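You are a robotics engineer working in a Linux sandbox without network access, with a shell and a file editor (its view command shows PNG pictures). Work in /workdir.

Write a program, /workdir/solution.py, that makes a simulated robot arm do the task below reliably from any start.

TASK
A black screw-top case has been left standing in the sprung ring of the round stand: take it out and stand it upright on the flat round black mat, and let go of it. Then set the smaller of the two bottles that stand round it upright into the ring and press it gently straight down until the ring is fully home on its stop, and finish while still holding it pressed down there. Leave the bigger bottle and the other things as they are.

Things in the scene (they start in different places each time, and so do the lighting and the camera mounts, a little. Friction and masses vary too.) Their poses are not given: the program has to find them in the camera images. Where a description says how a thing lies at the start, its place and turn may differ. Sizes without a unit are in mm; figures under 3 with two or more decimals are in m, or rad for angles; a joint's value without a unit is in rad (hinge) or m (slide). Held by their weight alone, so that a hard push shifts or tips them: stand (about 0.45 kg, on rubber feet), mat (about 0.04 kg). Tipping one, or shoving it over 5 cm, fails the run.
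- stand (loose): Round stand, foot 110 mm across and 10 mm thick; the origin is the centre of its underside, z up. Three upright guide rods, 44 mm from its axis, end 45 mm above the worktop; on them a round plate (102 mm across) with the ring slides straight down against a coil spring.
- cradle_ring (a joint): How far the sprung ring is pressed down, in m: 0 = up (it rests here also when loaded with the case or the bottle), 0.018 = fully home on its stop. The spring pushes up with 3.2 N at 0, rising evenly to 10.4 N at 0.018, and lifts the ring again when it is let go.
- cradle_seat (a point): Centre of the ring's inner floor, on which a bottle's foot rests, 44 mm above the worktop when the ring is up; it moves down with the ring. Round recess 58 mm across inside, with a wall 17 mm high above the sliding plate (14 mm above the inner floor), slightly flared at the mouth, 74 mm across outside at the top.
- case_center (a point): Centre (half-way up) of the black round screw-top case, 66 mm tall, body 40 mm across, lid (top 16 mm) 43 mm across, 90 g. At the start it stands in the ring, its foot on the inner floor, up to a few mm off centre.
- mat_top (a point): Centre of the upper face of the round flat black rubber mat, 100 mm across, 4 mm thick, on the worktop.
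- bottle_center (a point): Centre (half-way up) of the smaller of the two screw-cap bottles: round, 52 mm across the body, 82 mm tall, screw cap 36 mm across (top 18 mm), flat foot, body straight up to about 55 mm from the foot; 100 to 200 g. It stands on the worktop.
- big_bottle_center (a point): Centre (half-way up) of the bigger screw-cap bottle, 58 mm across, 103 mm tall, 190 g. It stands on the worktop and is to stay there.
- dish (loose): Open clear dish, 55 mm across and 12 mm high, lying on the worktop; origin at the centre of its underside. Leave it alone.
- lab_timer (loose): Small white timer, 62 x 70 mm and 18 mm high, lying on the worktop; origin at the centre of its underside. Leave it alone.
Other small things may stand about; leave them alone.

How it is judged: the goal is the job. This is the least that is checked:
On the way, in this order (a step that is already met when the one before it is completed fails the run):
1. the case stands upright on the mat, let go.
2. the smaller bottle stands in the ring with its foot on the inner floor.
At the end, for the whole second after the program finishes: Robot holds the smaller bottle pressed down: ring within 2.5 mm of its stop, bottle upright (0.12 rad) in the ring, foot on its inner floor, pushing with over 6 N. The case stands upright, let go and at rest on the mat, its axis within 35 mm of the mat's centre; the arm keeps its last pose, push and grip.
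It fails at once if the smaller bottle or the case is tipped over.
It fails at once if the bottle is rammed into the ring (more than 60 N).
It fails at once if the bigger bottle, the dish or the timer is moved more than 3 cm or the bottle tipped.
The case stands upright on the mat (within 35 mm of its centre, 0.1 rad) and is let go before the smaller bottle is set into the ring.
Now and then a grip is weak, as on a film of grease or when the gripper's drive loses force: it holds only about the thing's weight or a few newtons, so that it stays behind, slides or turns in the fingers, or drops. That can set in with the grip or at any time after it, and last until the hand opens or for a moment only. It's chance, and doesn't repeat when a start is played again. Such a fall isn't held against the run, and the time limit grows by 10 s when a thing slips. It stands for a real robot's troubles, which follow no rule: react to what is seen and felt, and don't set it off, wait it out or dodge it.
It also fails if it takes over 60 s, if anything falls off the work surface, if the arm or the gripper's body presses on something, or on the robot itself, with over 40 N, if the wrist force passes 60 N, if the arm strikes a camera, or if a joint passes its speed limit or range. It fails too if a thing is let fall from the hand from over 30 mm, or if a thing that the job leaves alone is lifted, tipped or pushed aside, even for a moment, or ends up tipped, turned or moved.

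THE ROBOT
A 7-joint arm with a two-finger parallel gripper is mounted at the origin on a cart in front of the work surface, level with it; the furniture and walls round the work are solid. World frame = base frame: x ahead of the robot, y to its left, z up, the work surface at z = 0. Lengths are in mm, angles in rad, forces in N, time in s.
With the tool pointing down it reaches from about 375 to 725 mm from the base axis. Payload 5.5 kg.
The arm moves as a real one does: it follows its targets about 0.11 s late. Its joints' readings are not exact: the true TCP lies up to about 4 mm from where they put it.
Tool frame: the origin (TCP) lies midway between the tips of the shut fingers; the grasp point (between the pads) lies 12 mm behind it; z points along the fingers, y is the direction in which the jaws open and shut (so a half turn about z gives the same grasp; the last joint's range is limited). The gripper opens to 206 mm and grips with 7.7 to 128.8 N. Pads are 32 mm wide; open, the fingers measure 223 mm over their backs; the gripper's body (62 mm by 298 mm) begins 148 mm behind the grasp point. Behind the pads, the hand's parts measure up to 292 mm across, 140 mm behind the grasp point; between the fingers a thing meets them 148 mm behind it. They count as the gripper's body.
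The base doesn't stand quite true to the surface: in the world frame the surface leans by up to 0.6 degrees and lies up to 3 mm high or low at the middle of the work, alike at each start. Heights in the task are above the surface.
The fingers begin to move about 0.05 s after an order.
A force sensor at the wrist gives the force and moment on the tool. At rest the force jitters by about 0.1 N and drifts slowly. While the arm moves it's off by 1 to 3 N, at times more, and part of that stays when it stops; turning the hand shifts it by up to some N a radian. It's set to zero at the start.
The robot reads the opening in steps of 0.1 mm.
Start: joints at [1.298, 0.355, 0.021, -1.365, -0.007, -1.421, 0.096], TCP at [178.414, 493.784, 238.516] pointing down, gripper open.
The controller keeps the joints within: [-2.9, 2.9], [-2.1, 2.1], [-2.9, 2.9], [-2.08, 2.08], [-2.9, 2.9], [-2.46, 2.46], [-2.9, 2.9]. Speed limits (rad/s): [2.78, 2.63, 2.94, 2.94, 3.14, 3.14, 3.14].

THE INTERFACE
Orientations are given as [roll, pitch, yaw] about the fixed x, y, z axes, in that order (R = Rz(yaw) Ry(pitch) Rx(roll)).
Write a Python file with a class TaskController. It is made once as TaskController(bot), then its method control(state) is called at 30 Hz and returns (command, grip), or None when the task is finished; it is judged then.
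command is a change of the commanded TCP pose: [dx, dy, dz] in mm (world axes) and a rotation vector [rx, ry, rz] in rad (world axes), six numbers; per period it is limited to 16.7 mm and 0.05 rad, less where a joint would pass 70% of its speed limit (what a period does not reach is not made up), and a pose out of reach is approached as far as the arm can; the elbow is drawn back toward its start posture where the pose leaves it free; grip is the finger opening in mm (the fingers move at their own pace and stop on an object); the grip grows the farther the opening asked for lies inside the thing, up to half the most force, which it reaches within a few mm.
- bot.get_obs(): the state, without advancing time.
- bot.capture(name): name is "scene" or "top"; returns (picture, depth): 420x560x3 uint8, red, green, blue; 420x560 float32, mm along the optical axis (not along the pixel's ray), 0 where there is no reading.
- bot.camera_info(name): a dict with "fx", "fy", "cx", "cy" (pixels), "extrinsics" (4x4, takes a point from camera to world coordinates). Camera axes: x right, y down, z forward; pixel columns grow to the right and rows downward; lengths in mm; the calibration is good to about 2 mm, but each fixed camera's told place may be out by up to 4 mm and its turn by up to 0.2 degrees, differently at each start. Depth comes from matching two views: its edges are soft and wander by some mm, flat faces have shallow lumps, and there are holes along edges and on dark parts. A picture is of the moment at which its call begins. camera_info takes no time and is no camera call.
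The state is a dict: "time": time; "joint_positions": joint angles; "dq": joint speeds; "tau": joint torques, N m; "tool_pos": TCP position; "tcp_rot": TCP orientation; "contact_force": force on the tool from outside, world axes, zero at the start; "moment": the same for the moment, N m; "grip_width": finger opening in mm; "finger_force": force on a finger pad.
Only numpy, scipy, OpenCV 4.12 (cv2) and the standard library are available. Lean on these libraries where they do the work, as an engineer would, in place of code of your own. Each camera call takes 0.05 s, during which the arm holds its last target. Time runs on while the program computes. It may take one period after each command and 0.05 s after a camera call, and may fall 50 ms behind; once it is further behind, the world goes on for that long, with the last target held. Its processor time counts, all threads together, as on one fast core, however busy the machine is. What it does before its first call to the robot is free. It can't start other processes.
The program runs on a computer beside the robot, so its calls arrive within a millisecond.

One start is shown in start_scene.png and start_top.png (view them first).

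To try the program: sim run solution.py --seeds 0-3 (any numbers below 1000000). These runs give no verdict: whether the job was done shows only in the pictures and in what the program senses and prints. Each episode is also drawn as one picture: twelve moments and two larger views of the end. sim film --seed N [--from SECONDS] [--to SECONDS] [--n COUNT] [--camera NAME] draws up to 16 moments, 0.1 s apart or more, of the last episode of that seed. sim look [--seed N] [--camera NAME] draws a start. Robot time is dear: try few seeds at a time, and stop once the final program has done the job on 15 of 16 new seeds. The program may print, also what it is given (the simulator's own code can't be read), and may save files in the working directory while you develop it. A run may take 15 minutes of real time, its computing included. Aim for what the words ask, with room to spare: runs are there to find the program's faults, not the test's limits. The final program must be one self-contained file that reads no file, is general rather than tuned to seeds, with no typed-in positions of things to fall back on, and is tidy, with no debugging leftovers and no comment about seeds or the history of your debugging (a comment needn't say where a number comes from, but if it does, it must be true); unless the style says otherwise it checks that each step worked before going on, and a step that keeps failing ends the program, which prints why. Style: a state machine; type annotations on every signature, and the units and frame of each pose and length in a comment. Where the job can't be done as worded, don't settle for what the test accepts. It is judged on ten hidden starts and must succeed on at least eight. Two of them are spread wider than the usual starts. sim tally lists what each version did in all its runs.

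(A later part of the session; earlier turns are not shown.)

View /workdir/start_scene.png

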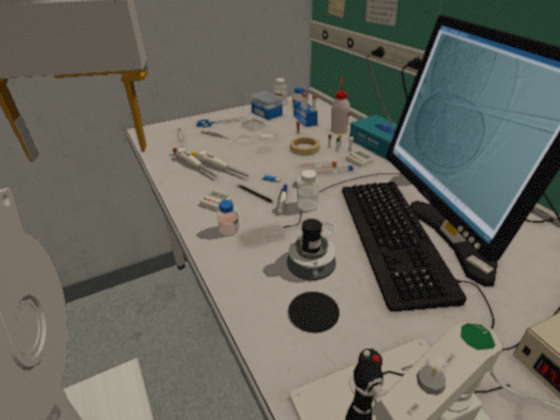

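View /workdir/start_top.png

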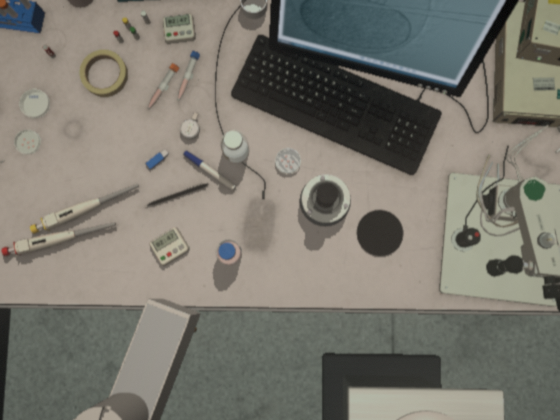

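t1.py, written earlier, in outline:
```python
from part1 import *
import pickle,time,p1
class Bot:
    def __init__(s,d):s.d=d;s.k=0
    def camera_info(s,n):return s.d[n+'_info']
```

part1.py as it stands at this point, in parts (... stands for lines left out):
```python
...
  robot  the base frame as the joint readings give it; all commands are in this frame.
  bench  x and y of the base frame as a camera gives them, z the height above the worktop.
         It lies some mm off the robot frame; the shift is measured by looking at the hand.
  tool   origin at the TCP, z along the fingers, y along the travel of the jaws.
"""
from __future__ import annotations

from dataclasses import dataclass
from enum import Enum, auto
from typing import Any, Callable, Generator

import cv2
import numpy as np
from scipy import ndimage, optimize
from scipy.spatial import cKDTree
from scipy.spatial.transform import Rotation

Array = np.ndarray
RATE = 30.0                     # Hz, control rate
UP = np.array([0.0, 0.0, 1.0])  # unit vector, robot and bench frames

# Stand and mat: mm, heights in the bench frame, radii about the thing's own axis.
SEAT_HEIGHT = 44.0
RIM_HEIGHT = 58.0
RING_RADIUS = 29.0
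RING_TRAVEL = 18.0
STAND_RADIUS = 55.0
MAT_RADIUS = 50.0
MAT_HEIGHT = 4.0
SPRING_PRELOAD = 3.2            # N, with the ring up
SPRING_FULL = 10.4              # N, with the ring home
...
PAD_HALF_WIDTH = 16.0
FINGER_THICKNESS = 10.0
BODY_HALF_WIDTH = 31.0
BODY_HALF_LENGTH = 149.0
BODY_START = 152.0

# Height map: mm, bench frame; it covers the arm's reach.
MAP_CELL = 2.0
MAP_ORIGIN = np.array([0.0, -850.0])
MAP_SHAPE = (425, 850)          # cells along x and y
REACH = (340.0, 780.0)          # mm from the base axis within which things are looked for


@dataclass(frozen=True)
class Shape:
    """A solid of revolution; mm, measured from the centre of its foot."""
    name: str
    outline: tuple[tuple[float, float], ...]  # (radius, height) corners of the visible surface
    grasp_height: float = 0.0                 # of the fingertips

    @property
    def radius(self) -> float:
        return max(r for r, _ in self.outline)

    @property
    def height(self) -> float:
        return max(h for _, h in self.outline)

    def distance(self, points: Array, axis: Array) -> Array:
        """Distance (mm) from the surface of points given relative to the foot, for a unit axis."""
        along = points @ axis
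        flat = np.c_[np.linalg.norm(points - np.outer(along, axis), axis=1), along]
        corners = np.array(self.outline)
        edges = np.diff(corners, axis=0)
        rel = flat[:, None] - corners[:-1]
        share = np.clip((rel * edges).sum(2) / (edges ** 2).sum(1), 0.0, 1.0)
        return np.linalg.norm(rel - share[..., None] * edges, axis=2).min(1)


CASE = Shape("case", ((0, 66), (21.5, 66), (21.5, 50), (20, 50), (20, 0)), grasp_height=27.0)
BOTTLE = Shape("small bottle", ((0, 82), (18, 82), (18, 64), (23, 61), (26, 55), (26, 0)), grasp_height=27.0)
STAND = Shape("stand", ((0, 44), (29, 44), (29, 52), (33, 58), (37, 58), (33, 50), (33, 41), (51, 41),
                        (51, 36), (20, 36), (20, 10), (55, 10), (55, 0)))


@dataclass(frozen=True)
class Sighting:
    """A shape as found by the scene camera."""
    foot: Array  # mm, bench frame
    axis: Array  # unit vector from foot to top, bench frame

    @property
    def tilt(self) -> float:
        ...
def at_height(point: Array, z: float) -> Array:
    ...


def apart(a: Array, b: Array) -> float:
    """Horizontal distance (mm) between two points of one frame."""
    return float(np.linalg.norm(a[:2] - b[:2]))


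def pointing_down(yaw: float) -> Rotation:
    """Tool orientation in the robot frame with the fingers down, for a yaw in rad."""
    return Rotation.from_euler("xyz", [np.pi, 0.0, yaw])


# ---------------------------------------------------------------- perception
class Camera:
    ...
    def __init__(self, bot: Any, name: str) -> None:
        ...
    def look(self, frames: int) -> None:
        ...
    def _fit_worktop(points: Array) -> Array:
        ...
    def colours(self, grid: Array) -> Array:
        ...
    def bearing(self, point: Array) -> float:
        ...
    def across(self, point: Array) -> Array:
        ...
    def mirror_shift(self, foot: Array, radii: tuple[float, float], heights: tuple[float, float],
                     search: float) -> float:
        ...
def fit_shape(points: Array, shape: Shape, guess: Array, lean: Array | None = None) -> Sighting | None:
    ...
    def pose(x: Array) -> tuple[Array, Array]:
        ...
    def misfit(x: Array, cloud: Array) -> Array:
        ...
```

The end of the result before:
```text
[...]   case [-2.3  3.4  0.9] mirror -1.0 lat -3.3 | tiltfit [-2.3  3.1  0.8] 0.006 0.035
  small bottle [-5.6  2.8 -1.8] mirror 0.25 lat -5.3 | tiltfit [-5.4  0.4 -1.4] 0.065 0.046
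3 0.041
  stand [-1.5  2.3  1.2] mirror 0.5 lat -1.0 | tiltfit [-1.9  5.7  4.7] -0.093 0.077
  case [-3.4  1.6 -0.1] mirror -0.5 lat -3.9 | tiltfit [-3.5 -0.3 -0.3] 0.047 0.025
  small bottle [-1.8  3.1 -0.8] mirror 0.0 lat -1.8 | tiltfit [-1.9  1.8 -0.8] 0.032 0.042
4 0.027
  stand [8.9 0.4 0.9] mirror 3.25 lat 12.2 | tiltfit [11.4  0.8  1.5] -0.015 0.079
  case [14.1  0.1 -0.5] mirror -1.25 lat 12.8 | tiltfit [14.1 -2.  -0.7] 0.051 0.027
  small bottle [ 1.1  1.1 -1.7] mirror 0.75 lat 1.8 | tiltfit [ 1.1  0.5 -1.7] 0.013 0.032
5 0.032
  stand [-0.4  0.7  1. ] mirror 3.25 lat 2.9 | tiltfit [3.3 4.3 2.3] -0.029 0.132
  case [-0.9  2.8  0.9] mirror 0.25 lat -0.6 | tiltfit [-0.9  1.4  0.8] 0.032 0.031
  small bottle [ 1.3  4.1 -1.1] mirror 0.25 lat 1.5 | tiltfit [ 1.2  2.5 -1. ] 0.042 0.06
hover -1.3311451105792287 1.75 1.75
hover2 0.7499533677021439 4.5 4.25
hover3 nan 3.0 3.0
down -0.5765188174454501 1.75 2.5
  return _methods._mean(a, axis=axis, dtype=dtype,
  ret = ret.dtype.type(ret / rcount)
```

```bash
cd /workdir; cat > t2.py <<'E'
from t1 import *
rows=[];prof=np.zeros((2,900,700,3),np.uint8)
for k in range(6):
    d=pickle.load(open(f'data/s{k}.pkl','rb'));c=Camera(Bot(d),'scene');c.look(4);t=Camera(Bot(d),'top');t.look(4)
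    col=[]
    for j,(sh,z,r) in enumerate(((STAND,41,51),(BOTTLE,82,18))):
        g=np.array([*T[k][j],0]);P=c.points
        if j==0:P=P[(P[:,2]<62)&(np.hypot(*(P-g)[:,:2].T)>28)]
        s=fit_shape(P,sh,g);a=c.across(g);f=np.cross(UP,a)
        q=at_height(s.foot+a*c.mirror_shift(s.foot,(30,58) if j==0 else (12,29),(-30,60) if j==0 else (15,92),5),0)
        Q=c.points-q;rr=np.hypot(Q[:,0],Q[:,1]);m=(rr<69)&(Q[:,2]>0)&(Q[:,2]<89);prof[j,(900-Q[m,2]*10).astype(int),(rr[m]*10).astype(int)]=np.where((Q[m]@f<0)[:,None],255,[0,0,255])
        for cam,o in((t,g),(c,q)):
            sc=.5 if j==0 else .25
            v,u=np.mgrid[-150:150,-150:150]*sc;im=np.ascontiguousarray((cam.colours(o+z*UP+u[...,None]*a-v[...,None]*f)*1.3).clip(0,255).astype('u1')[...,::-1])
            cv2.circle(im,(150,150),int(r/sc),(0,0,255));col.append(im)
    rows.append(np.vstack(col))
cv2.imwrite('pics/o.png',np.hstack(rows));prof[:,::100,:,1]=150;prof[:,:,::100,1]=150;cv2.imwrite('pics/prof.png',np.hstack(prof))
E
python3 t2.py
```

View /workdir/pics/o.png

View /workdir/pics/prof.png

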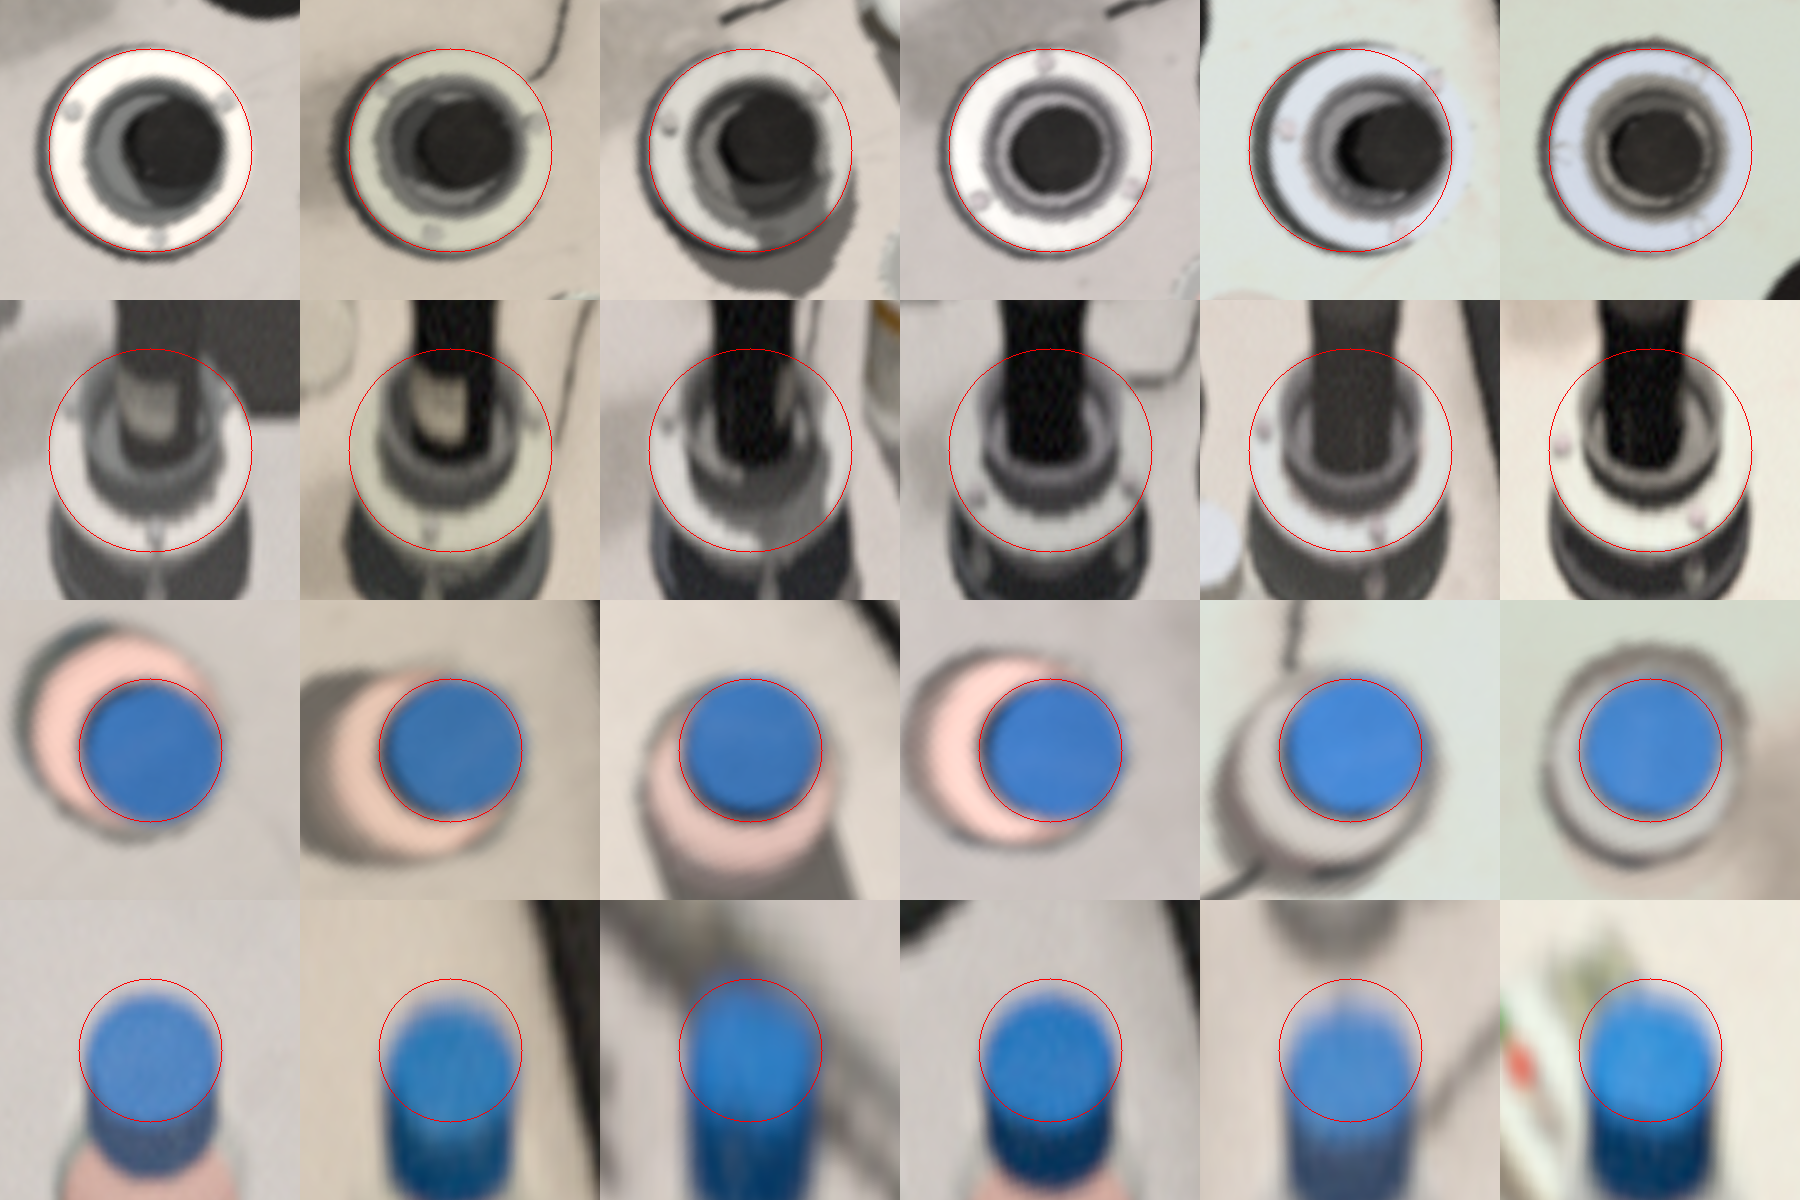

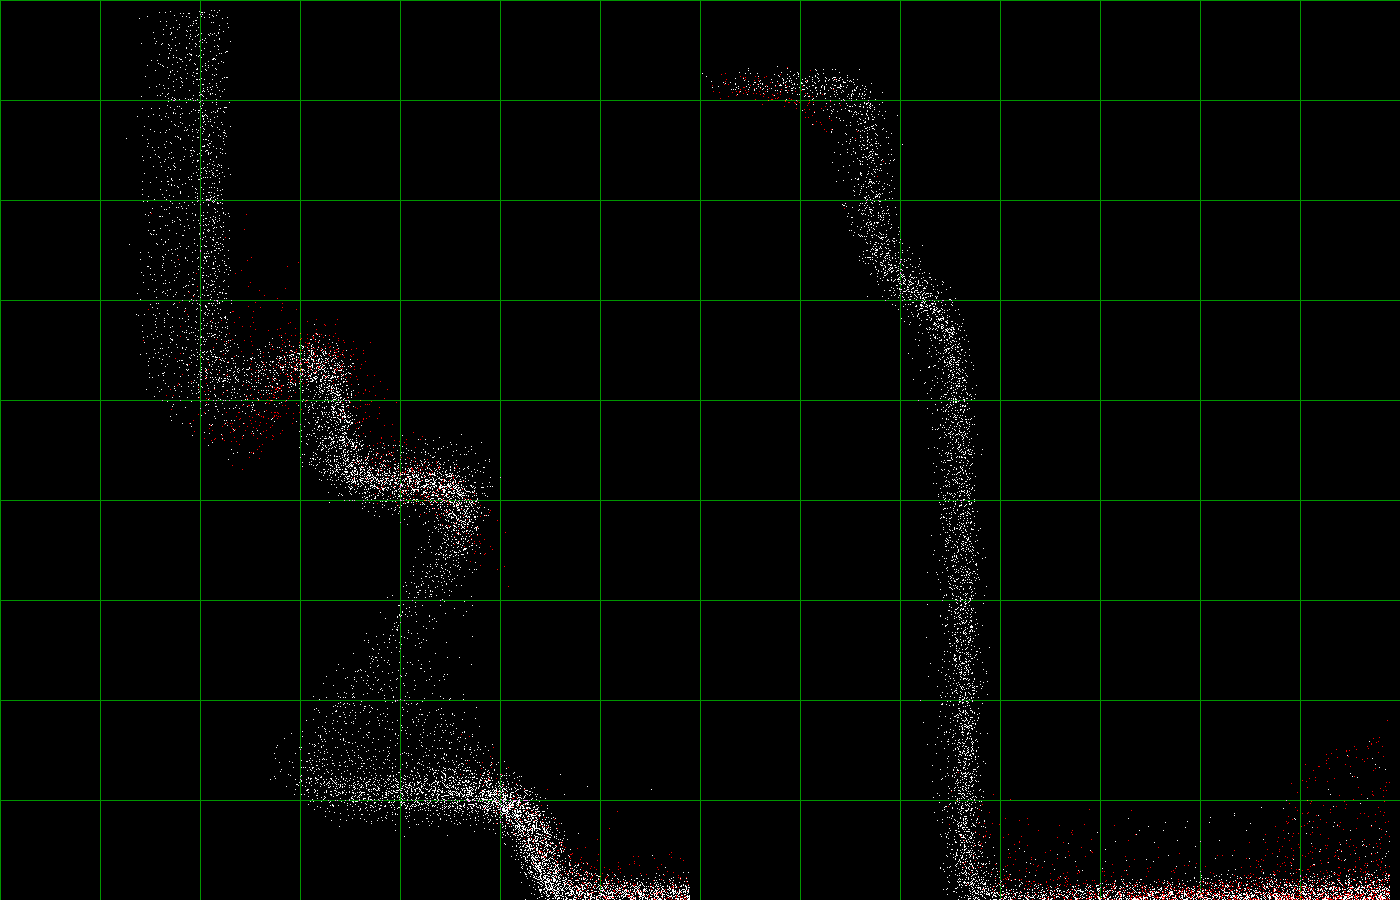

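```bash
cd /workdir; python3 - <<'E'
s=open('part1.py').read()
a=s.index('STAND = Shape(');b=s.index('@dataclass(frozen=True)\nclass Sighting')
s=s[:a]+'''# The stand's thin parts are rounded off as the depth camera shows them.
STAND = Shape("stand", ((0, 44), (20, 46), (31, 55), (35, 55), (37, 43), (48, 41), (49, 36), (38, 15),
                        (38, 11), (52, 10), (56, 4)))


'''+s[b:]
s=s.replace("axis), axis=1), along]","axis), axis=1) + DEPTH_SHRINK, along]")
s=s.replace("from scipy.spatial import cKDTree\nfrom scipy.spatial.transform import Rotation\n","")
s=s.replace("looked for\n","""looked for
DEPTH_SHRINK = 2.5              # mm by which the soft depth edges slim a round thing's radius

# Motion: lengths in mm, speeds in mm/s, forces in N.
OPENING = 82.0
SQUEEZE = 10.0                  # the opening asked for lies this far inside the thing
TRAVEL_HEIGHT = 135.0           # of the empty hand's TCP, robot frame; above the case and the bottles
CARRY_HEIGHT = 84.0             # of a carried foot, bench frame; clears the rim even if the thing has slid
OVERPASS_HEIGHT = 130.0         # the same where no way leads round a bottle
TRAVEL_SPEED = 350.0
CARRY_SPEED = 220.0
LIFT_SPEED = 160.0
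FIRM_GRIP = 35.0                # least pad force of a sound grip
BUMP_FORCE = 12.0               # a free move stops at this force
PRESS_FORCE = 15.0              # on the ring: the spring's full force and some load on the stop
MAX_SETBACKS = 3                # per state and thing
""")
a=s.index('def pointing_down');b=s.index('# -------')
s=s[:a]+'''def hand_axes(yaw: float) -> Array:
    """Rows: the tool's x and y axes in the robot frame, with the fingers down at a yaw in rad."""
    return np.array([[np.cos(yaw), np.sin(yaw), 0.0], [np.sin(yaw), -np.cos(yaw), 0.0]])


def arc(start: Array, bend: Array, goal: Array, share: Array) -> Array:
    """Points at shares (0 to 1) of a curve whose middle lies off the straight line by bend; mm, any frame."""
    share = share[:, None]
    return start + (goal - start) * share + 4.0 * share * (1.0 - share) * bend


'''+s[b:]
s+='''

class BenchMap:
    """Heights and brightness of the bench as the top camera sees it; all places in mm, bench frame."""

    def __init__(self, camera: Camera) -> None:
        index = np.moveaxis(np.indices(MAP_SHAPE), 0, -1)
        self.xy = MAP_ORIGIN + index * MAP_CELL
        cells = np.round((camera.points[:, :2] - MAP_ORIGIN) / MAP_CELL).astype(int)
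        inside = np.all((cells >= 0) & (cells < MAP_SHAPE), axis=1)
        height = np.full(MAP_SHAPE, -np.inf)
        np.maximum.at(height, tuple(cells[inside].T), camera.points[inside, 2])
        gap, nearest = ndimage.distance_transform_edt(np.isinf(height), MAP_CELL, return_indices=True)
        self.seen = gap < 12.0
        self.height = cv2.medianBlur(np.where(self.seen, height[tuple(nearest)], 0.0).astype(np.float32), 5)
        out = self._distance(np.zeros(2))
        self.in_reach = self.seen & (out > REACH[0]) & (out < REACH[1])
        grey = camera.colours(np.dstack([self.xy, np.full(MAP_SHAPE, MAT_HEIGHT)])).mean(2)
        self.brightness = grey / np.median(grey[self.in_reach & (self.height < 8.0)])  # 1 = bare worktop

    def _distance(self, point: Array) -> Array:
        """Horizontal distance of each cell from a point."""
        return np.hypot(self.xy[..., 0] - point[0], self.xy[..., 1] - point[1])

    def _cells(self, points: Array) -> tuple[Array, ...]:
        cells = np.round((points[:, :2] - self.xy[0, 0]) / MAP_CELL).astype(int)
        return tuple(np.clip(cells, 0, np.array(MAP_SHAPE) - 1).T)

    @staticmethod
    def _share(mask: Array, inner: float, outer: float) -> Array:
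        """For each cell, the share of the annulus round it (radii in mm) that the mask covers."""
        size = int(outer / MAP_CELL)
        radius = np.hypot(*np.mgrid[-size:size + 1, -size:size + 1]) * MAP_CELL
        kernel = ((radius >= inner) & (radius <= outer)).astype(np.float32)
        return cv2.filter2D(mask.astype(np.float32), -1, kernel / kernel.sum())

    def _best(self, score: Array) -> Array | None:
        """The place within reach, on the worktop, that scores best (0 to 1); None if none is convincing."""
        score = cv2.GaussianBlur(score, (0, 0), 1.5) * self.in_reach
        cell = np.unravel_index(np.argmax(score), MAP_SHAPE)
        return at_height(self.xy[cell], 0.0) if score[cell] > 0.45 else None

    def find_stand(self) -> Array | None:
        plate = self._share(np.abs(self.height - 47.0) < 14.0, 33.0, 43.0)
        return self._best(plate * self._share(self.height < 22.0, 58.0, 68.0))

    def find_mat(self) -> Array | None:
        dark = self.brightness < 0.42
        return self._best(self._share(dark, 0.0, MAT_RADIUS - 2.0) * self._share(self.height < 15.0, 35.0, MAT_RADIUS)
                          * self._share(~dark & self.seen, MAT_RADIUS + 3.0, MAT_RADIUS + 11.0))

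    def find_upright(self, shape: Shape, stand: Array, mat: Array) -> Array | None:
        """Foot of the shape where it stands: on the worktop, on the mat or in the ring."""
        from_stand = self._distance(stand)
        support = np.where(from_stand < STAND_RADIUS, SEAT_HEIGHT, MAT_HEIGHT * (self._distance(mat) < MAT_RADIUS))
        above = self.height - support
        top = self._share(np.abs(above - shape.height + 1.5) < 7.5, 0.0, 13.0)
        free = self._share(above < 25.0, shape.radius + 10.0, shape.radius + 18.0)
        place = self._best(top * free * np.interp(from_stand, [300.0, 600.0], [1.0, 0.5]))
        return None if place is None else at_height(place, support[self._cells(place[None])][0])

    def set_height(self, centre: Array, radius: float, height: float) -> None:
        """Record that a round patch now has this height."""
        self.height[self._distance(centre) < radius] = height

    def erase_arm(self, tcp: Array) -> None:
        """Take the parked arm, which stretches from the base to over the TCP, out of the map."""
        along = np.clip(self.xy @ tcp[:2] / (tcp[:2] @ tcp[:2]), 0.0, 1.0)
        near = np.linalg.norm(self.xy - along[..., None] * tcp[:2], axis=2) < BODY_HALF_LENGTH + 40.0
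        self.height[near & (self.height > TRAVEL_HEIGHT)] = 0.0

    def best_yaw(self, tcp: Array, wanted: float) -> float:
        """The yaw (rad) nearest to the wanted one that keeps the open hand at this TCP clear of its surroundings."""
        def clearance(cells: Array, yaw: float, half_sizes: tuple[float, float], ample: float) -> float:
            outside = np.maximum(np.abs(cells @ hand_axes(yaw)[:, :2].T) - half_sizes, 0.0)
            return float(np.linalg.norm(outside, axis=1).min(initial=ample))

        away = self._distance(tcp)
        by_body = self.xy[(self.height > tcp[2] + BODY_START - 25.0) & (away < 220.0)] - tcp[:2]
        by_fingers = self.xy[(self.height > tcp[2] - 8.0) & (away > 42.0) & (away < 90.0)] - tcp[:2]
        return max(wanted + np.linspace(-0.9, 0.9, 19), key=lambda yaw: (
            clearance(by_body, yaw, (BODY_HALF_WIDTH, BODY_HALF_LENGTH), 35.0)
            + 2.0 * clearance(by_fingers, yaw, (PAD_HALF_WIDTH, OPENING / 2 + FINGER_THICKNESS), 15.0)
            - 15.0 * abs(yaw - wanted)))

    def best_bend(self, start: Array, goal: Array, radius: float) -> Array | None:
        """Bend of an arc that carries a thing of this radius round all tall things, over bare bench if it can."""
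        contrast = cv2.morphologyEx(self.brightness, cv2.MORPH_GRADIENT, np.ones((3, 3)))  # shows clear things too
        to_clutter = ndimage.distance_transform_edt(self.seen & (self.height < 10.0) & (contrast < 0.1), MAP_CELL)
        to_tall = ndimage.distance_transform_edt(self.height < RIM_HEIGHT + 2.0, MAP_CELL)
        side = np.cross(UP, goal - start) / max(apart(start, goal), 1.0)
        best, least = None, np.inf
        for bulge in np.arange(-130.0, 131.0, 10.0):
            path = arc(start, bulge * side, goal, np.linspace(0.0, 1.0, 50))
            room, out = to_tall[self._cells(path)], np.hypot(path[:, 0], path[:, 1])
            if room.min() < min(radius + 30.0, room[0] - 3.0, room[-1] - 3.0):
                continue
            if out.min() < min(400.0, out[0], out[-1]) or out.max() > max(700.0, out[0], out[-1]):
                continue
            length = np.linalg.norm(np.diff(path, axis=0), axis=1).sum()
            cost = length * (1.0 + 3.0 * np.mean(to_clutter[self._cells(path)] < radius + 4.0))
            if cost < least:
                best, least = bulge * side, cost
        return best


# ---------------------------------------------------------------- motion

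Command = tuple[list[float], float]  # TCP step (mm and rad, robot frame) and finger opening (mm)
Motion = Generator[Command, None, None]


class Dropped(Exception):
    """The thing has left the fingers."""


class Bumped(Exception):
    """A free move has met something."""


class Arm:
    """Motions of the hand, fingers down, as generators of one command per period; places in mm, robot frame."""

    def __init__(self, state: dict[str, Any]) -> None:
        self.state = state
        self.forces = deque([np.array(state["contact_force"])], maxlen=6)  # N, robot frame
        self.zero = np.zeros(3)                                            # N, the reading when touching nothing
        self.target = np.array(state["tool_pos"], dtype=float)             # commanded TCP
        self.yaw = float(state["tcp_rot"][2])                              # rad, commanded
        self.opening = OPENING                                             # mm, commanded
        self.holding = False

    def sense(self, state: dict[str, Any]) -> None:
        self.state = state
        self.forces.append(np.array(state["contact_force"]))

    @property
    def tcp(self) -> Array:
        return np.array(self.state["tool_pos"])

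    @property
    def grip_is_firm(self) -> bool:
        return self.state["finger_force"] > FIRM_GRIP

    def tare(self) -> None:
        self.zero = np.mean(self.forces, axis=0)

    def force(self, periods: int = 1) -> Array:
        """Force on the tool since the last tare (N, robot frame), averaged over the last periods."""
        return np.mean(list(self.forces)[-periods:], axis=0) - self.zero

    def step(self, shift: Array, turn: float = 0.0) -> Motion:
        """One period: shift the target (mm) and turn it about the vertical (rad)."""
        self.target = self.target + shift
        self.yaw += turn
        yield [*shift, 0.0, 0.0, turn], self.opening
        if self.holding and self.state["grip_width"] < self.opening + 1.0:
            self.holding = False
            raise Dropped

    def wait(self, seconds: float) -> Motion:
        for _ in range(round(seconds * RATE)):
            yield from self.step(np.zeros(3))

    def move(self, goal: Array, speed: float, yaw: float | None = None, bend: Array | None = None,
             settle: bool = True) -> Motion:
        """Minimum-jerk move with about this top speed (mm/s), straight or along an arc."""
        bend = np.zeros(3) if bend is None else bend
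        turn = 0.0 if yaw is None else yaw - self.yaw
        length = np.linalg.norm(goal - self.target) + np.linalg.norm(bend)
        seconds = max(1.875 * length / speed, np.sqrt(length / 150.0), 1.5 * abs(turn), 0.1)
        phase = np.linspace(0.0, 1.0, int(seconds * RATE) + 2)
        share = phase ** 3 * (10.0 - 15.0 * phase + 6.0 * phase ** 2)
        before = np.linalg.norm(self.force(3))
        for point, advance in zip(arc(self.target, bend, goal, share[1:]), np.diff(share)):
            yield from self.step(point - self.target, turn * advance)
            if np.linalg.norm(self.force()) > before + BUMP_FORCE:
                yield from self.recoil(2.0 * self.force() / np.linalg.norm(self.force()))
                raise Bumped
        if settle:
            yield from self.wait(0.3)
            for _ in range(10):
                if np.linalg.norm(self.tcp - self.target) < 1.2:
                    break
                yield from self.step(np.zeros(3))

    def recoil(self, relief: Array) -> Motion:
        """Draw the target back to where the lagging hand is now, and on by relief (mm)."""
        back = self.tcp + relief - self.target
        periods = 1 + int(np.linalg.norm(back) / 12.0)
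        for _ in range(periods):
            yield from self.step(back / periods)

    def give_way(self, gain: float) -> Array:
        """Level shift (mm) for one period that yields to a side force, at a gain in mm/N."""
        side = at_height(self.force(2), 0.0)
        size = float(np.linalg.norm(side))
        return side / max(size, 1e-6) * gain * np.clip(size - 0.8, 0.0, 3.0)

    def feel_down(self, lowest: float, speed: float, force: float, gain: float = 0.0) -> Generator[Command, None, bool]:
        """Lower the TCP at speed (mm/s) to the lowest height; stop, and return True, on meeting the force (N)."""
        while self.force()[2] < force:
            if self.target[2] < lowest + 0.01:
                return False
            yield from self.step(self.give_way(gain) - min(speed / RATE, self.target[2] - lowest) * UP)
        yield from self.step(min(0.1 * speed, max(self.tcp[2] - self.target[2], 0.0)) * UP)
        return True

    def set_fingers(self, opening: float) -> Motion:
        """Bring the opening (mm) gently to a new value."""
        for self.opening in np.linspace(self.opening, opening, 2 + int(abs(opening - self.opening) / 2.5))[1:]:
            yield from self.step(np.zeros(3))
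        yield from self.wait(0.17)

    def let_go(self) -> Motion:
        self.holding = False
        yield from self.set_fingers(OPENING)


# ---------------------------------------------------------------- task

class State(Enum):
    SURVEY = auto()    # park the arm and find everything from above
    APPROACH = auto()  # hover over the thing and measure it against the hand
    GRASP = auto()
    LIFT = auto()
    CARRY = auto()
    SET_DOWN = auto()  # stand the held thing on what is beneath it
    RELEASE = auto()
    INSERT = auto()    # line the bottle up with the ring and lower it to the inner floor
    PRESS = auto()
    EASE_OFF = auto()  # let the ring come up, so as to take a fresh grip
    CONFIRM = auto()
    DONE = auto()
    FAILED = auto()


Stage = Generator[Command, None, State]  # a state's commands, ending in the next state


class TaskController:
    """State machine that handles the case and then the bottle, checking each step by camera and by force."""

    def __init__(self, bot: Any) -> None:
        cv2.setNumThreads(1)
        self.top, self.scene = Camera(bot, "top"), Camera(bot, "scene")
        self.arm = Arm(bot.get_obs())
        self.park, self.park_yaw = self.arm.target, self.arm.yaw  # mm and rad, robot frame
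        self.map: BenchMap | None = None
        self.thing = CASE              # the one being handled
        self.feet: dict[Shape, Array] = {}  # where the case and the bottle last stood; mm, bench frame
        self.stand = np.zeros(3)       # centre of its underside; mm, bench frame; set by the survey
        self.mat = np.zeros(3)         # the same for the mat
        self.hand_shift = np.zeros(3)  # mm; bench frame = robot frame + hand_shift
        self.foot_offset = np.zeros(3)  # mm; held foot in the bench frame = TCP in the robot frame + foot_offset
        self.setbacks: Counter[tuple[State, Shape]] = Counter()
        self.stages: dict[State, Callable[[], Stage]] = {
            State.SURVEY: self._survey, State.APPROACH: self._approach, State.GRASP: self._grasp,
            State.LIFT: self._lift, State.CARRY: self._carry, State.SET_DOWN: self._set_down,
            State.RELEASE: self._release, State.INSERT: self._insert, State.PRESS: self._press,
            State.EASE_OFF: self._ease_off, State.CONFIRM: self._confirm}
        self.state = State.SURVEY
        self.stage = self._survey()

    def control(self, state: dict[str, Any]) -> Command | None:
        self.arm.sense(state)
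        while self.state in self.stages:
            try:
                return next(self.stage)
            except StopIteration as end:
                self._enter(end.value)
            except Dropped:
                self._enter(self._setback("it has slipped out of the fingers", State.SURVEY))
            except Bumped:
                self._enter(self._setback("the hand met something", State.CARRY if self.arm.holding else State.SURVEY))
        return None

    def _enter(self, state: State) -> None:
        self.state = state
        if state in self.stages:
            self.stage = self.stages[state]()

    def _setback(self, why: str, remedy: State) -> State:
        """Report a failed step; go on with the remedy unless the step keeps failing."""
        self.setbacks[self.state, self.thing] += 1
        given_up = self.setbacks[self.state, self.thing] > MAX_SETBACKS
        print(f"{self.arm.state['time']:.1f} s, {self.state.name} ({self.thing.name}): {why}; "
              + ("this keeps failing, so the job is given up" if given_up else f"going to {remedy.name}"))
        return State.FAILED if given_up else remedy

    # ---- measurements in the scene camera's last view

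    def _in_ring(self, foot: Array) -> bool:
        """Whether a foot (mm, bench frame) is in or over the ring."""
        return apart(foot, self.stand) < RING_RADIUS

    def _on_mat(self, foot: Array) -> bool:
        """Whether the case's foot (mm, bench frame) is wholly on or over the mat."""
        return apart(foot, self.mat) < MAT_RADIUS - CASE.radius - 3.0

    def _support(self, foot: Array) -> float:
        """Height of what lies beneath a foot; mm, bench frame."""
        if self._in_ring(foot):
            return SEAT_HEIGHT
        return MAT_HEIGHT if apart(foot, self.mat) < MAT_RADIUS else 0.0

    def _sight_stand(self) -> bool:
        """Refine the stand's place: range from the depth, side from the picture."""
        points = self.scene.points
        outside_ring = np.linalg.norm(points[:, :2] - self.stand[:2], axis=1) > RING_RADIUS - 3.0
        seen = fit_shape(points[outside_ring & (points[:, 2] < RIM_HEIGHT + 2.0)], STAND, self.stand)
        if seen is None:
            return False
        foot = at_height(seen.foot, 0.0)
        self.stand = foot + self.scene.across(foot) * self.scene.mirror_shift(foot, (30.0, 58.0), (-30.0, 60.0), 5.0)
        return True

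    def _sight_hand(self) -> bool:
        """Measure hand_shift: range from the flat face of the gripper's body, side from the two fingers."""
        tcp, normal = self.arm.tcp, hand_axes(self.arm.yaw)[0]
        local = (self.scene.points - tcp) @ np.vstack([hand_axes(self.arm.yaw), UP]).T
        face = local[np.all(np.abs(local - [-BODY_HALF_WIDTH, 0.0, 220.0]) < [20.0, 110.0, 30.0], axis=1), 0]
        if len(face) < 200:
            return False
        side = self.scene.mirror_shift(tcp, (10.0, 60.0), (20.0, 90.0), 16.0)
        self.hand_shift = np.linalg.solve([normal, self.scene.across(tcp), UP],
                                          [np.median(face) + BODY_HALF_WIDTH, side, 0.0])
        return True

    def _sight_thing(self, guess: Array) -> Sighting | None:
        """Find the thing in work near a guess of its foot (mm, bench frame), leaving out the fingers and the stand."""
        points, (forward, jaws) = self.scene.points, hand_axes(self.arm.yaw)
        keep = (np.linalg.norm(points[:, :2] - self.stand[:2], axis=1) > STAND_RADIUS + 4.0) \\
            | (points[:, 2] > min(RIM_HEIGHT, guess[2] + RIM_HEIGHT - SEAT_HEIGHT if self._in_ring(guess) else np.inf) + 3.0)
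        if self.arm.holding:
            keep &= np.abs((points - self.arm.tcp - self.hand_shift) @ jaws) < self.thing.radius - 6.0
        seen = fit_shape(points[keep], self.thing, guess, lean=forward)
        if seen is not None and seen.tilt < MAX_TILT:
            seen = fit_shape(points[keep], self.thing, seen.foot)
        if seen is None:
            return None
        outer = self.thing.radius + (FINGER_THICKNESS if self.arm.holding else 0.0) + 3.0
        side = self.scene.mirror_shift(seen.foot, (12.0, outer), (20.0, self.thing.height + 10.0), 5.0)
        return Sighting(seen.foot + side * self.scene.across(seen.foot), seen.axis)

    def _look_at_load(self, frames: int) -> Sighting | None:
        """Take a new view of the held thing and note where it now sits in the hand."""
        self.scene.look(frames)
        self.arm.sense(self.scene.bot.get_obs())
        seen = self._sight_thing(self.arm.tcp + self.foot_offset)
        if seen is not None:
            self.foot_offset = seen.foot - self.arm.tcp
        return seen

    def _yaw_for(self, foot: Array) -> float:
        """Yaw (rad) for the thing standing at foot (mm, bench frame); best if the camera sees between the fingers."""
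        return self.map.best_yaw(foot + self.thing.grasp_height * UP, self.scene.bearing(foot))

    def _tcp_height(self, foot_height: float) -> float:
        """TCP height (mm, robot frame) that puts the held foot at a height (mm, bench frame)."""
        return foot_height - self.foot_offset[2]

    def _hover_height(self) -> float:
        """TCP height (mm, robot frame) at which the empty hand passes over all the loose things."""
        return max([TRAVEL_HEIGHT, *(foot[2] + shape.height + 22.0 for shape, foot in self.feet.items())])

    # ---- states

    def _survey(self) -> Stage:
        arm = self.arm
        if apart(arm.target, self.park) > 1.0:
            yield from arm.let_go()
            yield from arm.move(at_height(arm.target, max(arm.target[2], TRAVEL_HEIGHT + 20.0)), LIFT_SPEED, settle=False)
            yield from arm.move(self.park, TRAVEL_SPEED, self.park_yaw)
        self.top.look(4)
        self.scene.look(3)
        self.map = BenchMap(self.top)
        self.map.erase_arm(arm.tcp)
        stand, mat = self.map.find_stand(), self.map.find_mat()
        if stand is None or mat is None:
            return self._setback("the stand or the mat cannot be found", State.SURVEY)
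        self.stand = stand
        if not self._sight_stand():
            return self._setback("the scene camera does not show the stand", State.SURVEY)
        self.map.xy += (self.stand - stand)[:2]  # from here on the bench frame is the scene camera's
        self.mat = mat + self.stand - stand
        for shape in (CASE, BOTTLE):
            foot = self.map.find_upright(shape, self.stand, self.mat)
            if foot is None:
                return self._setback(f"the {shape.name} is nowhere to be seen standing upright", State.SURVEY)
            self.feet[shape] = foot
        self.map.set_height(self.stand, STAND_RADIUS, SEAT_HEIGHT)
        self.thing = BOTTLE if self._on_mat(self.feet[CASE]) else CASE
        return State.APPROACH

    def _approach(self) -> Stage:
        foot = self.feet[self.thing]
        yield from self.arm.move(at_height(foot - self.hand_shift, self._hover_height()), TRAVEL_SPEED,
                                 self._yaw_for(foot))
        self.scene.look(3)
        self.arm.sense(self.scene.bot.get_obs())
        seen = self._sight_thing(foot)
        if seen is None or not self._sight_hand():
            return self._setback("it is not seen beneath the hand", State.SURVEY)
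        self.feet[self.thing] = at_height(seen.foot, self._support(seen.foot))
        return State.GRASP

    def _grasp(self) -> Stage:
        arm, foot, across = self.arm, self.feet[self.thing], 2.0 * self.thing.radius
        yield from arm.move(foot - self.hand_shift + self.thing.grasp_height * UP, LIFT_SPEED)
        arm.tare()
        yield from arm.set_fingers(across - SQUEEZE)
        if abs(arm.state["grip_width"] - across + 2.0) > 4.0 or not arm.grip_is_firm:
            return self._setback("the fingers have no firm hold", State.RELEASE)
        arm.holding = True
        self.foot_offset = foot - arm.tcp
        if self.thing is BOTTLE and self._in_ring(foot):
            arm.zero = arm.zero - BOTTLE_WEIGHT * UP  # the ring already bears it
            return State.PRESS
        return State.LIFT

    def _lift(self) -> Stage:
        arm, grasped = self.arm, self.foot_offset[2]
        yield from arm.move(arm.target + 12.0 * UP, 50.0)
        seen = self._look_at_load(2)
        if seen is None or self.foot_offset[2] < grasped - 5.0 or not arm.grip_is_firm:
            return self._setback("it does not come up with the hand", State.SET_DOWN)
        if not self._in_ring(seen.foot):
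            self.map.set_height(seen.foot, self.thing.radius + 16.0, 0.0)
        return State.CARRY

    def _carry(self) -> Stage:
        arm = self.arm
        goal = self.mat + MAT_HEIGHT * UP if self.thing is CASE else self.stand + SEAT_HEIGHT * UP
        bend = self.map.best_bend(at_height(arm.target + self.foot_offset, goal[2]), goal, self.thing.radius)
        height = self._tcp_height(OVERPASS_HEIGHT if bend is None else CARRY_HEIGHT)
        yaw = self._yaw_for(goal)
        yield from arm.move(at_height(arm.target, height), LIFT_SPEED, settle=False)
        yield from arm.move(at_height(goal - self.foot_offset, height), CARRY_SPEED, yaw, bend)
        return State.SET_DOWN if self.thing is CASE else State.INSERT

    def _set_down(self) -> Stage:
        arm = self.arm
        while True:
            seen = self._look_at_load(2)
            if seen is None:
                return self._setback("it is not seen in the hand", State.SET_DOWN)
            resting = self._support(seen.foot) + self.thing.radius * np.sin(seen.tilt)  # foot height, bench frame
            if seen.foot[2] < resting + 26.0:
                break
            yield from arm.move(at_height(arm.target, self._tcp_height(resting + 18.0)), LIFT_SPEED)
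        arm.tare()
        touched = (yield from arm.feel_down(self._tcp_height(resting + 3.0), 18.0, TOUCH_FORCE)) \\
            or (yield from arm.feel_down(self._tcp_height(resting - 4.0), 5.0, TOUCH_FORCE))
        if not touched:  # fingers that slide feel no touch, so the camera has to tell
            seen = self._look_at_load(2)
            if seen is None or seen.foot[2] > resting + 3.0:
                return self._setback("it has not touched down", State.SET_DOWN)
        self.feet[self.thing] = at_height(seen.foot, self._support(seen.foot))
        return State.RELEASE

    def _release(self) -> Stage:
        arm = self.arm
        yield from arm.let_go()
        yield from arm.move(at_height(arm.target, self._hover_height()), CARRY_SPEED, settle=False)
        self.scene.look(2)
        seen = self._sight_thing(self.feet[self.thing])
        if seen is None or abs(seen.foot[2] - self._support(seen.foot)) > 5.0 or seen.tilt > 2.0 * MAX_TILT:
            return self._setback("it does not stand where it was let go", State.SURVEY)
        if self.thing is CASE and self._on_mat(seen.foot):
            self.map.set_height(seen.foot, CASE.radius, MAT_HEIGHT + CASE.height)
            self.thing = BOTTLE
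        return State.APPROACH

    def _insert(self) -> Stage:
        arm = self.arm
        seen = self._look_at_load(4)
        if seen is None or not self._sight_stand():
            return self._setback("the bottle and the ring are not both seen", State.CARRY)
        if seen.foot[2] < RIM_HEIGHT + 3.0:
            return self._setback("it has slid down in the fingers", State.CARRY)
        yield from arm.move(at_height(self.stand, RIM_HEIGHT + 5.0) - self.foot_offset, 60.0)
        arm.tare()
        # Seated, the foot takes the ring only a little way down; caught on the rim, it meets far more of the spring.
        if (yield from arm.feel_down(self._tcp_height(SEAT_HEIGHT - 3.0), 14.0, RIM_FORCE, gain=0.12)):
            return self._setback("it has caught on the rim", State.CARRY)
        self.feet[BOTTLE] = self.stand + SEAT_HEIGHT * UP
        if seen.tilt > MAX_TILT or -self.foot_offset[2] > BOTTLE.grasp_height + 15.0:
            return self._setback("it has shifted in the fingers", State.EASE_OFF)
        return State.PRESS

    def _press(self) -> Stage:
        arm, home = self.arm, self._tcp_height(SEAT_HEIGHT - RING_TRAVEL)
        while arm.force()[2] < SPRING_FULL + 2.5:
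            to_go = arm.tcp[2] - home
            spring = np.interp(to_go, [0.0, RING_TRAVEL - 1.0, RING_TRAVEL], [SPRING_FULL, SPRING_PRELOAD, 0.0])
            if not arm.grip_is_firm or arm.force(3)[2] < spring - 3.5 or to_go < -5.0:
                return self._setback("the fingers slide down the bottle", State.EASE_OFF)
            speed = 12.0 if arm.target[2] > home + 2.5 else 3.0  # mm/s
            yield from arm.step(arm.give_way(0.02) - speed / RATE * UP)
        yield from arm.step(0.2 * UP)  # takes back the lead of the target over the lagging hand
        for _ in range(18):
            excess = arm.force(2)[2] - PRESS_FORCE
            yield from arm.step(np.clip(0.005 * excess, -0.05, 0.1) * UP)
        return State.CONFIRM

    def _ease_off(self) -> Stage:
        arm = self.arm
        highest = arm.target[2] + RING_TRAVEL + 2.0
        while arm.force(2)[2] > SPRING_PRELOAD - 0.7 and arm.target[2] < highest:
            yield from arm.step(15.0 / RATE * UP)
        return State.RELEASE

    def _confirm(self) -> Stage:
        arm = self.arm
        seen = self._look_at_load(3)
        yield from arm.wait(0.1)
        if seen is None:
            return self._setback("it is not seen in the ring", State.CONFIRM)
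        if seen.foot[2] > SEAT_HEIGHT - RING_TRAVEL + 8.0 and arm.force(3)[2] > SPRING_FULL \\
                and -self.foot_offset[2] > BOTTLE.grasp_height - 7.0:
            return self._setback("it presses on the rim, not on the inner floor", State.CARRY)
        if abs(seen.foot[2] - SEAT_HEIGHT + RING_TRAVEL) > 3.5 or seen.tilt > MAX_TILT:
            return self._setback("it does not stand upright with the ring home", State.EASE_OFF)
        if not arm.grip_is_firm or arm.force(3)[2] < SPRING_FULL + 1.0:
            return self._setback("the push has faded", State.PRESS)
        print(f"Done: the case stands on the mat, and the bottle holds the ring home with {arm.force(3)[2]:.0f} N.")
        return State.DONE
'''
s=s.replace("from dataclasses","from collections import Counter, deque\nfrom dataclasses")
s=s.replace("MAX_SETBACKS = 3 ","""TOUCH_FORCE = 3.0               # a lowered thing has touched down
RIM_FORCE = 7.5                 # the bottle has landed on the rim
BOTTLE_WEIGHT = 1.5             # the middle of its range
MAX_TILT = 0.11                 # rad; a thing seen to lean less counts as upright
MAX_SETBACKS = 3 """)
open('solution.py','w').write(s)
E
cat > devtail.py <<'E'

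import pickle
_Base=TaskController
np.set_printoptions(precision=1,suppress=True)
_fit=fit_shape
def fit_shape(p,sh,g,lean=None):
    r=_fit(p,sh,g,lean)
    if lean is not None: print('     tilt',None if r is None else round(float(r.axis@lean),3),end='')
    return r
class TaskController(_Base):
    def __init__(s,bot):
        super().__init__(bot);s.log=[];s.views=[];s.key='%.3f'%s.top.place[0];print('key',s.key);s.wig=WIGGLE
    def _enter(s,st):
        a=s.arm;print(f"{a.state['time']:.1f} ->{st.name}",a.tcp,'err',a.tcp-a.target,'yaw %.2f'%a.yaw,'F',a.force(3),'w %.1f ff %.0f'%(a.state['grip_width'],a.state['finger_force']))
        if s.state is State.SURVEY:print('   ',s.stand,s.mat,list(s.feet.values()))
        if s.state is State.APPROACH:print('    shift',s.hand_shift)
        super()._enter(st)
    def _sight_thing(s,g):
        r=super()._sight_thing(g);print('  seen-guess',None if r is None else r.foot-g,'z',None if r is None else round(r.foot[2],1))
        P=s.scene.points
        if len(s.views)<40:s.views.append(dict(st=s.state.name,thing=s.thing.name,g=g,pic=s.scene.picture.astype('u1'),P=P[np.linalg.norm((P-g)[:,:2],axis=1)<170].astype('f4'),state=s.arm.state,stand=s.stand,shift=s.hand_shift,hold=s.arm.holding,yaw=s.arm.yaw))
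        return r
    def _press(s):
        a=s.arm
        if s.wig:
            s.wig=False;aim=s.stand-s.foot_offset;z=a.target[2];print('    yielded',hand_axes(a.yaw)@(a.target-aim))
            yield from a.move(a.target+7*UP,30);a.tare();ax=np.cross(UP,s.scene.across(s.stand));c=a.target.copy();out=[]
            for sg in(1,-1):
                for _ in range(45):
                    yield from a.step(sg*ax*.2)
                    if a.force(2)@ax*sg<-1.3:break
                out.append(float((a.tcp-aim)@ax));yield from a.move(c,60)
            print('    WIGGLE',np.array(out),'centre %.1f'%np.mean(out))
            yield from a.move(at_height(c,z),30)
        return (yield from super()._press())
    def control(s,st):
        s.log.append((s.state.name,s.arm.target.copy(),s.arm.opening,st));r=super().control(st)
        if r is None:pickle.dump(dict(log=s.log,views=s.views,info=s.scene.bot.camera_info('scene'),plane=s.scene.worktop),open('/workdir/data/r_%s.pkl'%s.key,'wb'))
        return r
E
cat > t3.py <<'E'
from solution import *
import pickle,time
np.set_printoptions(precision=1,suppress=True)
from t1 import T
class Bot:
    def __init__(s,d):s.d=d;s.k=0
    def get_obs(s):return s.d['state']
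    def camera_info(s,n):return s.d[n+'_info']
    def capture(s,n):s.k+=1;return s.d[n][s.k%len(s.d[n])]
ob=BenchMap._best
def b(s,sc):
    g=cv2.GaussianBlur(sc,(0,0),1.5)*s.in_reach;r=ob(s,sc);print('[%.2f %.2f]'%(g.max(),g[s._distance(r)>40].max()),end='');return r
BenchMap._best=b;ims=[]
for k in range(6):
    d=pickle.load(open(f'data/s{k}.pkl','rb'));c=TaskController(Bot(d));t=time.time();c.control(d['state']);print(c.state,round(time.time()-t,2),c.stand,c.mat,list(c.feet.values()),c.map.xy[0,0]-MAP_ORIGIN)
    c.thing=BOTTLE;s=c._sight_thing(c.feet[BOTTLE]);A=hand_axes(c.scene.bearing(c.stand))
    print('   ',A[:,:2]@(c.stand[:2]-T[k][0]),A[:,:2]@(s.foot[:2]-T[k][1]),s.foot-c.feet[BOTTLE],[round(c._yaw_for(p)-c.scene.bearing(p),2) for p in(c.feet[CASE],c.mat,s.foot)])
    im=cv2.cvtColor((c.map.brightness*150).clip(0,255).astype('u1'),cv2.COLOR_GRAY2BGR);im[c.map.height>60,2]=255
    for a,g in((c.stand,c.mat),(c.feet[BOTTLE],c.stand)):
        bd=c.map.best_bend(a,g,24);im[c.map._cells(arc(a,bd,g,np.linspace(0,1,200)))]=(0,255,0)
        c.map.set_height(s.foot,42,0);c.map.set_height(c.mat,22,70)
    ims.append(cv2.resize(im[140:,320:750][::-1,::-1],None,fx=1.4,fy=1.4))
cv2.imwrite('pics/o.png',np.vstack([np.hstack(ims[:3]),np.hstack(ims[3:])]))
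E
python3 t3.py
```

View /workdir/pics/o.png

```text
[0.96 0.23][0.95 0.34][0.96 0.33][0.94 0.54]State.APPROACH 0.41 [510.1 244.9   0. ] [618.1 316.9   0. ] [array([514.1, 242.9,  44. ]), array([412.1,  48.9,   0. ])] [-7.9 -3.1]
    [-4.3 -1.6] [-7.5 -1.6] [ 2.9 -0.5 -0.7] [np.float64(0.0), np.float64(0.0), np.float64(0.0)]
[0.96 0.26][0.95 0.34][0.99 0.39][0.90 0.38]State.APPROACH 0.35 [518.6 324.    0. ] [464.6  66.    0. ] [array([518.6, 326. ,  44. ]), array([630.6, 248. ,   0. ])] [ 0.6 -4. ]
    [-1.4  5.8] [-2.1  7.8] [3.4 0.8 0. ] [np.float64(0.0), np.float64(0.0), np.float64(-0.2)]
[0.96 0.25][0.95 0.34][0.98 0.35][0.97 0.58]State.APPROACH 0.44 [518.3 282.9   0. ] [442.3 116.9   0. ] [array([522.3, 282.9,  44. ]), array([482.3, 532.9,   0. ])] [-7.7  0.9]
    [ 1.4 -5. ] [-0.8 -5.1] [-0.1 -0.4 -1.6] [np.float64(0.0), np.float64(0.0), np.float64(0.0)]
[0.97 0.24][0.95 0.34][0.96 0.33][0.88 0.51]State.APPROACH 0.44 [483.7 292.4   0. ] [615.7 272.4   0. ] [array([479.7, 290.4,  44. ]), array([565.7, 104.4,   0. ])] [-0.3  4.4]
    [ 3.1 -1.1] [ 0.7 -1.8] [-9.3 -2.1 -0.7] [np.float64(0.0), np.float64(0.0), np.float64(0.0)]
[0.96 0.24][0.95 0.34][0.96 0.42][0.85 0.72]State.APPROACH 0.37 [567.6 171.3   0. ] [503.6 303.3   0. ] [array([565.6, 171.3,  44. ]), array([599.6, 351.3,   0. ])] [-2.4 -0.7]
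    [-0.4 12.2] [-1.6  2. ] [ 2.8 -1.3 -1.5] [np.float64(0.0), np.float64(0.0), np.float64(0.0)]
[0.97 0.25][0.95 0.34][0.98 0.30][0.92 0.66]State.APPROACH 0.37 [455.2 214.8   0. ] [507.2  78.8   0. ] [array([451.2, 216.8,  44. ]), array([415.2, 388.8,   0. ])] [1.2 0.8]
    [2.1 2.9] [1.4 1.2] [-2.2 -2.3 -1. ] [np.float64(0.0), np.float64(0.0), np.float64(0.0)]
```

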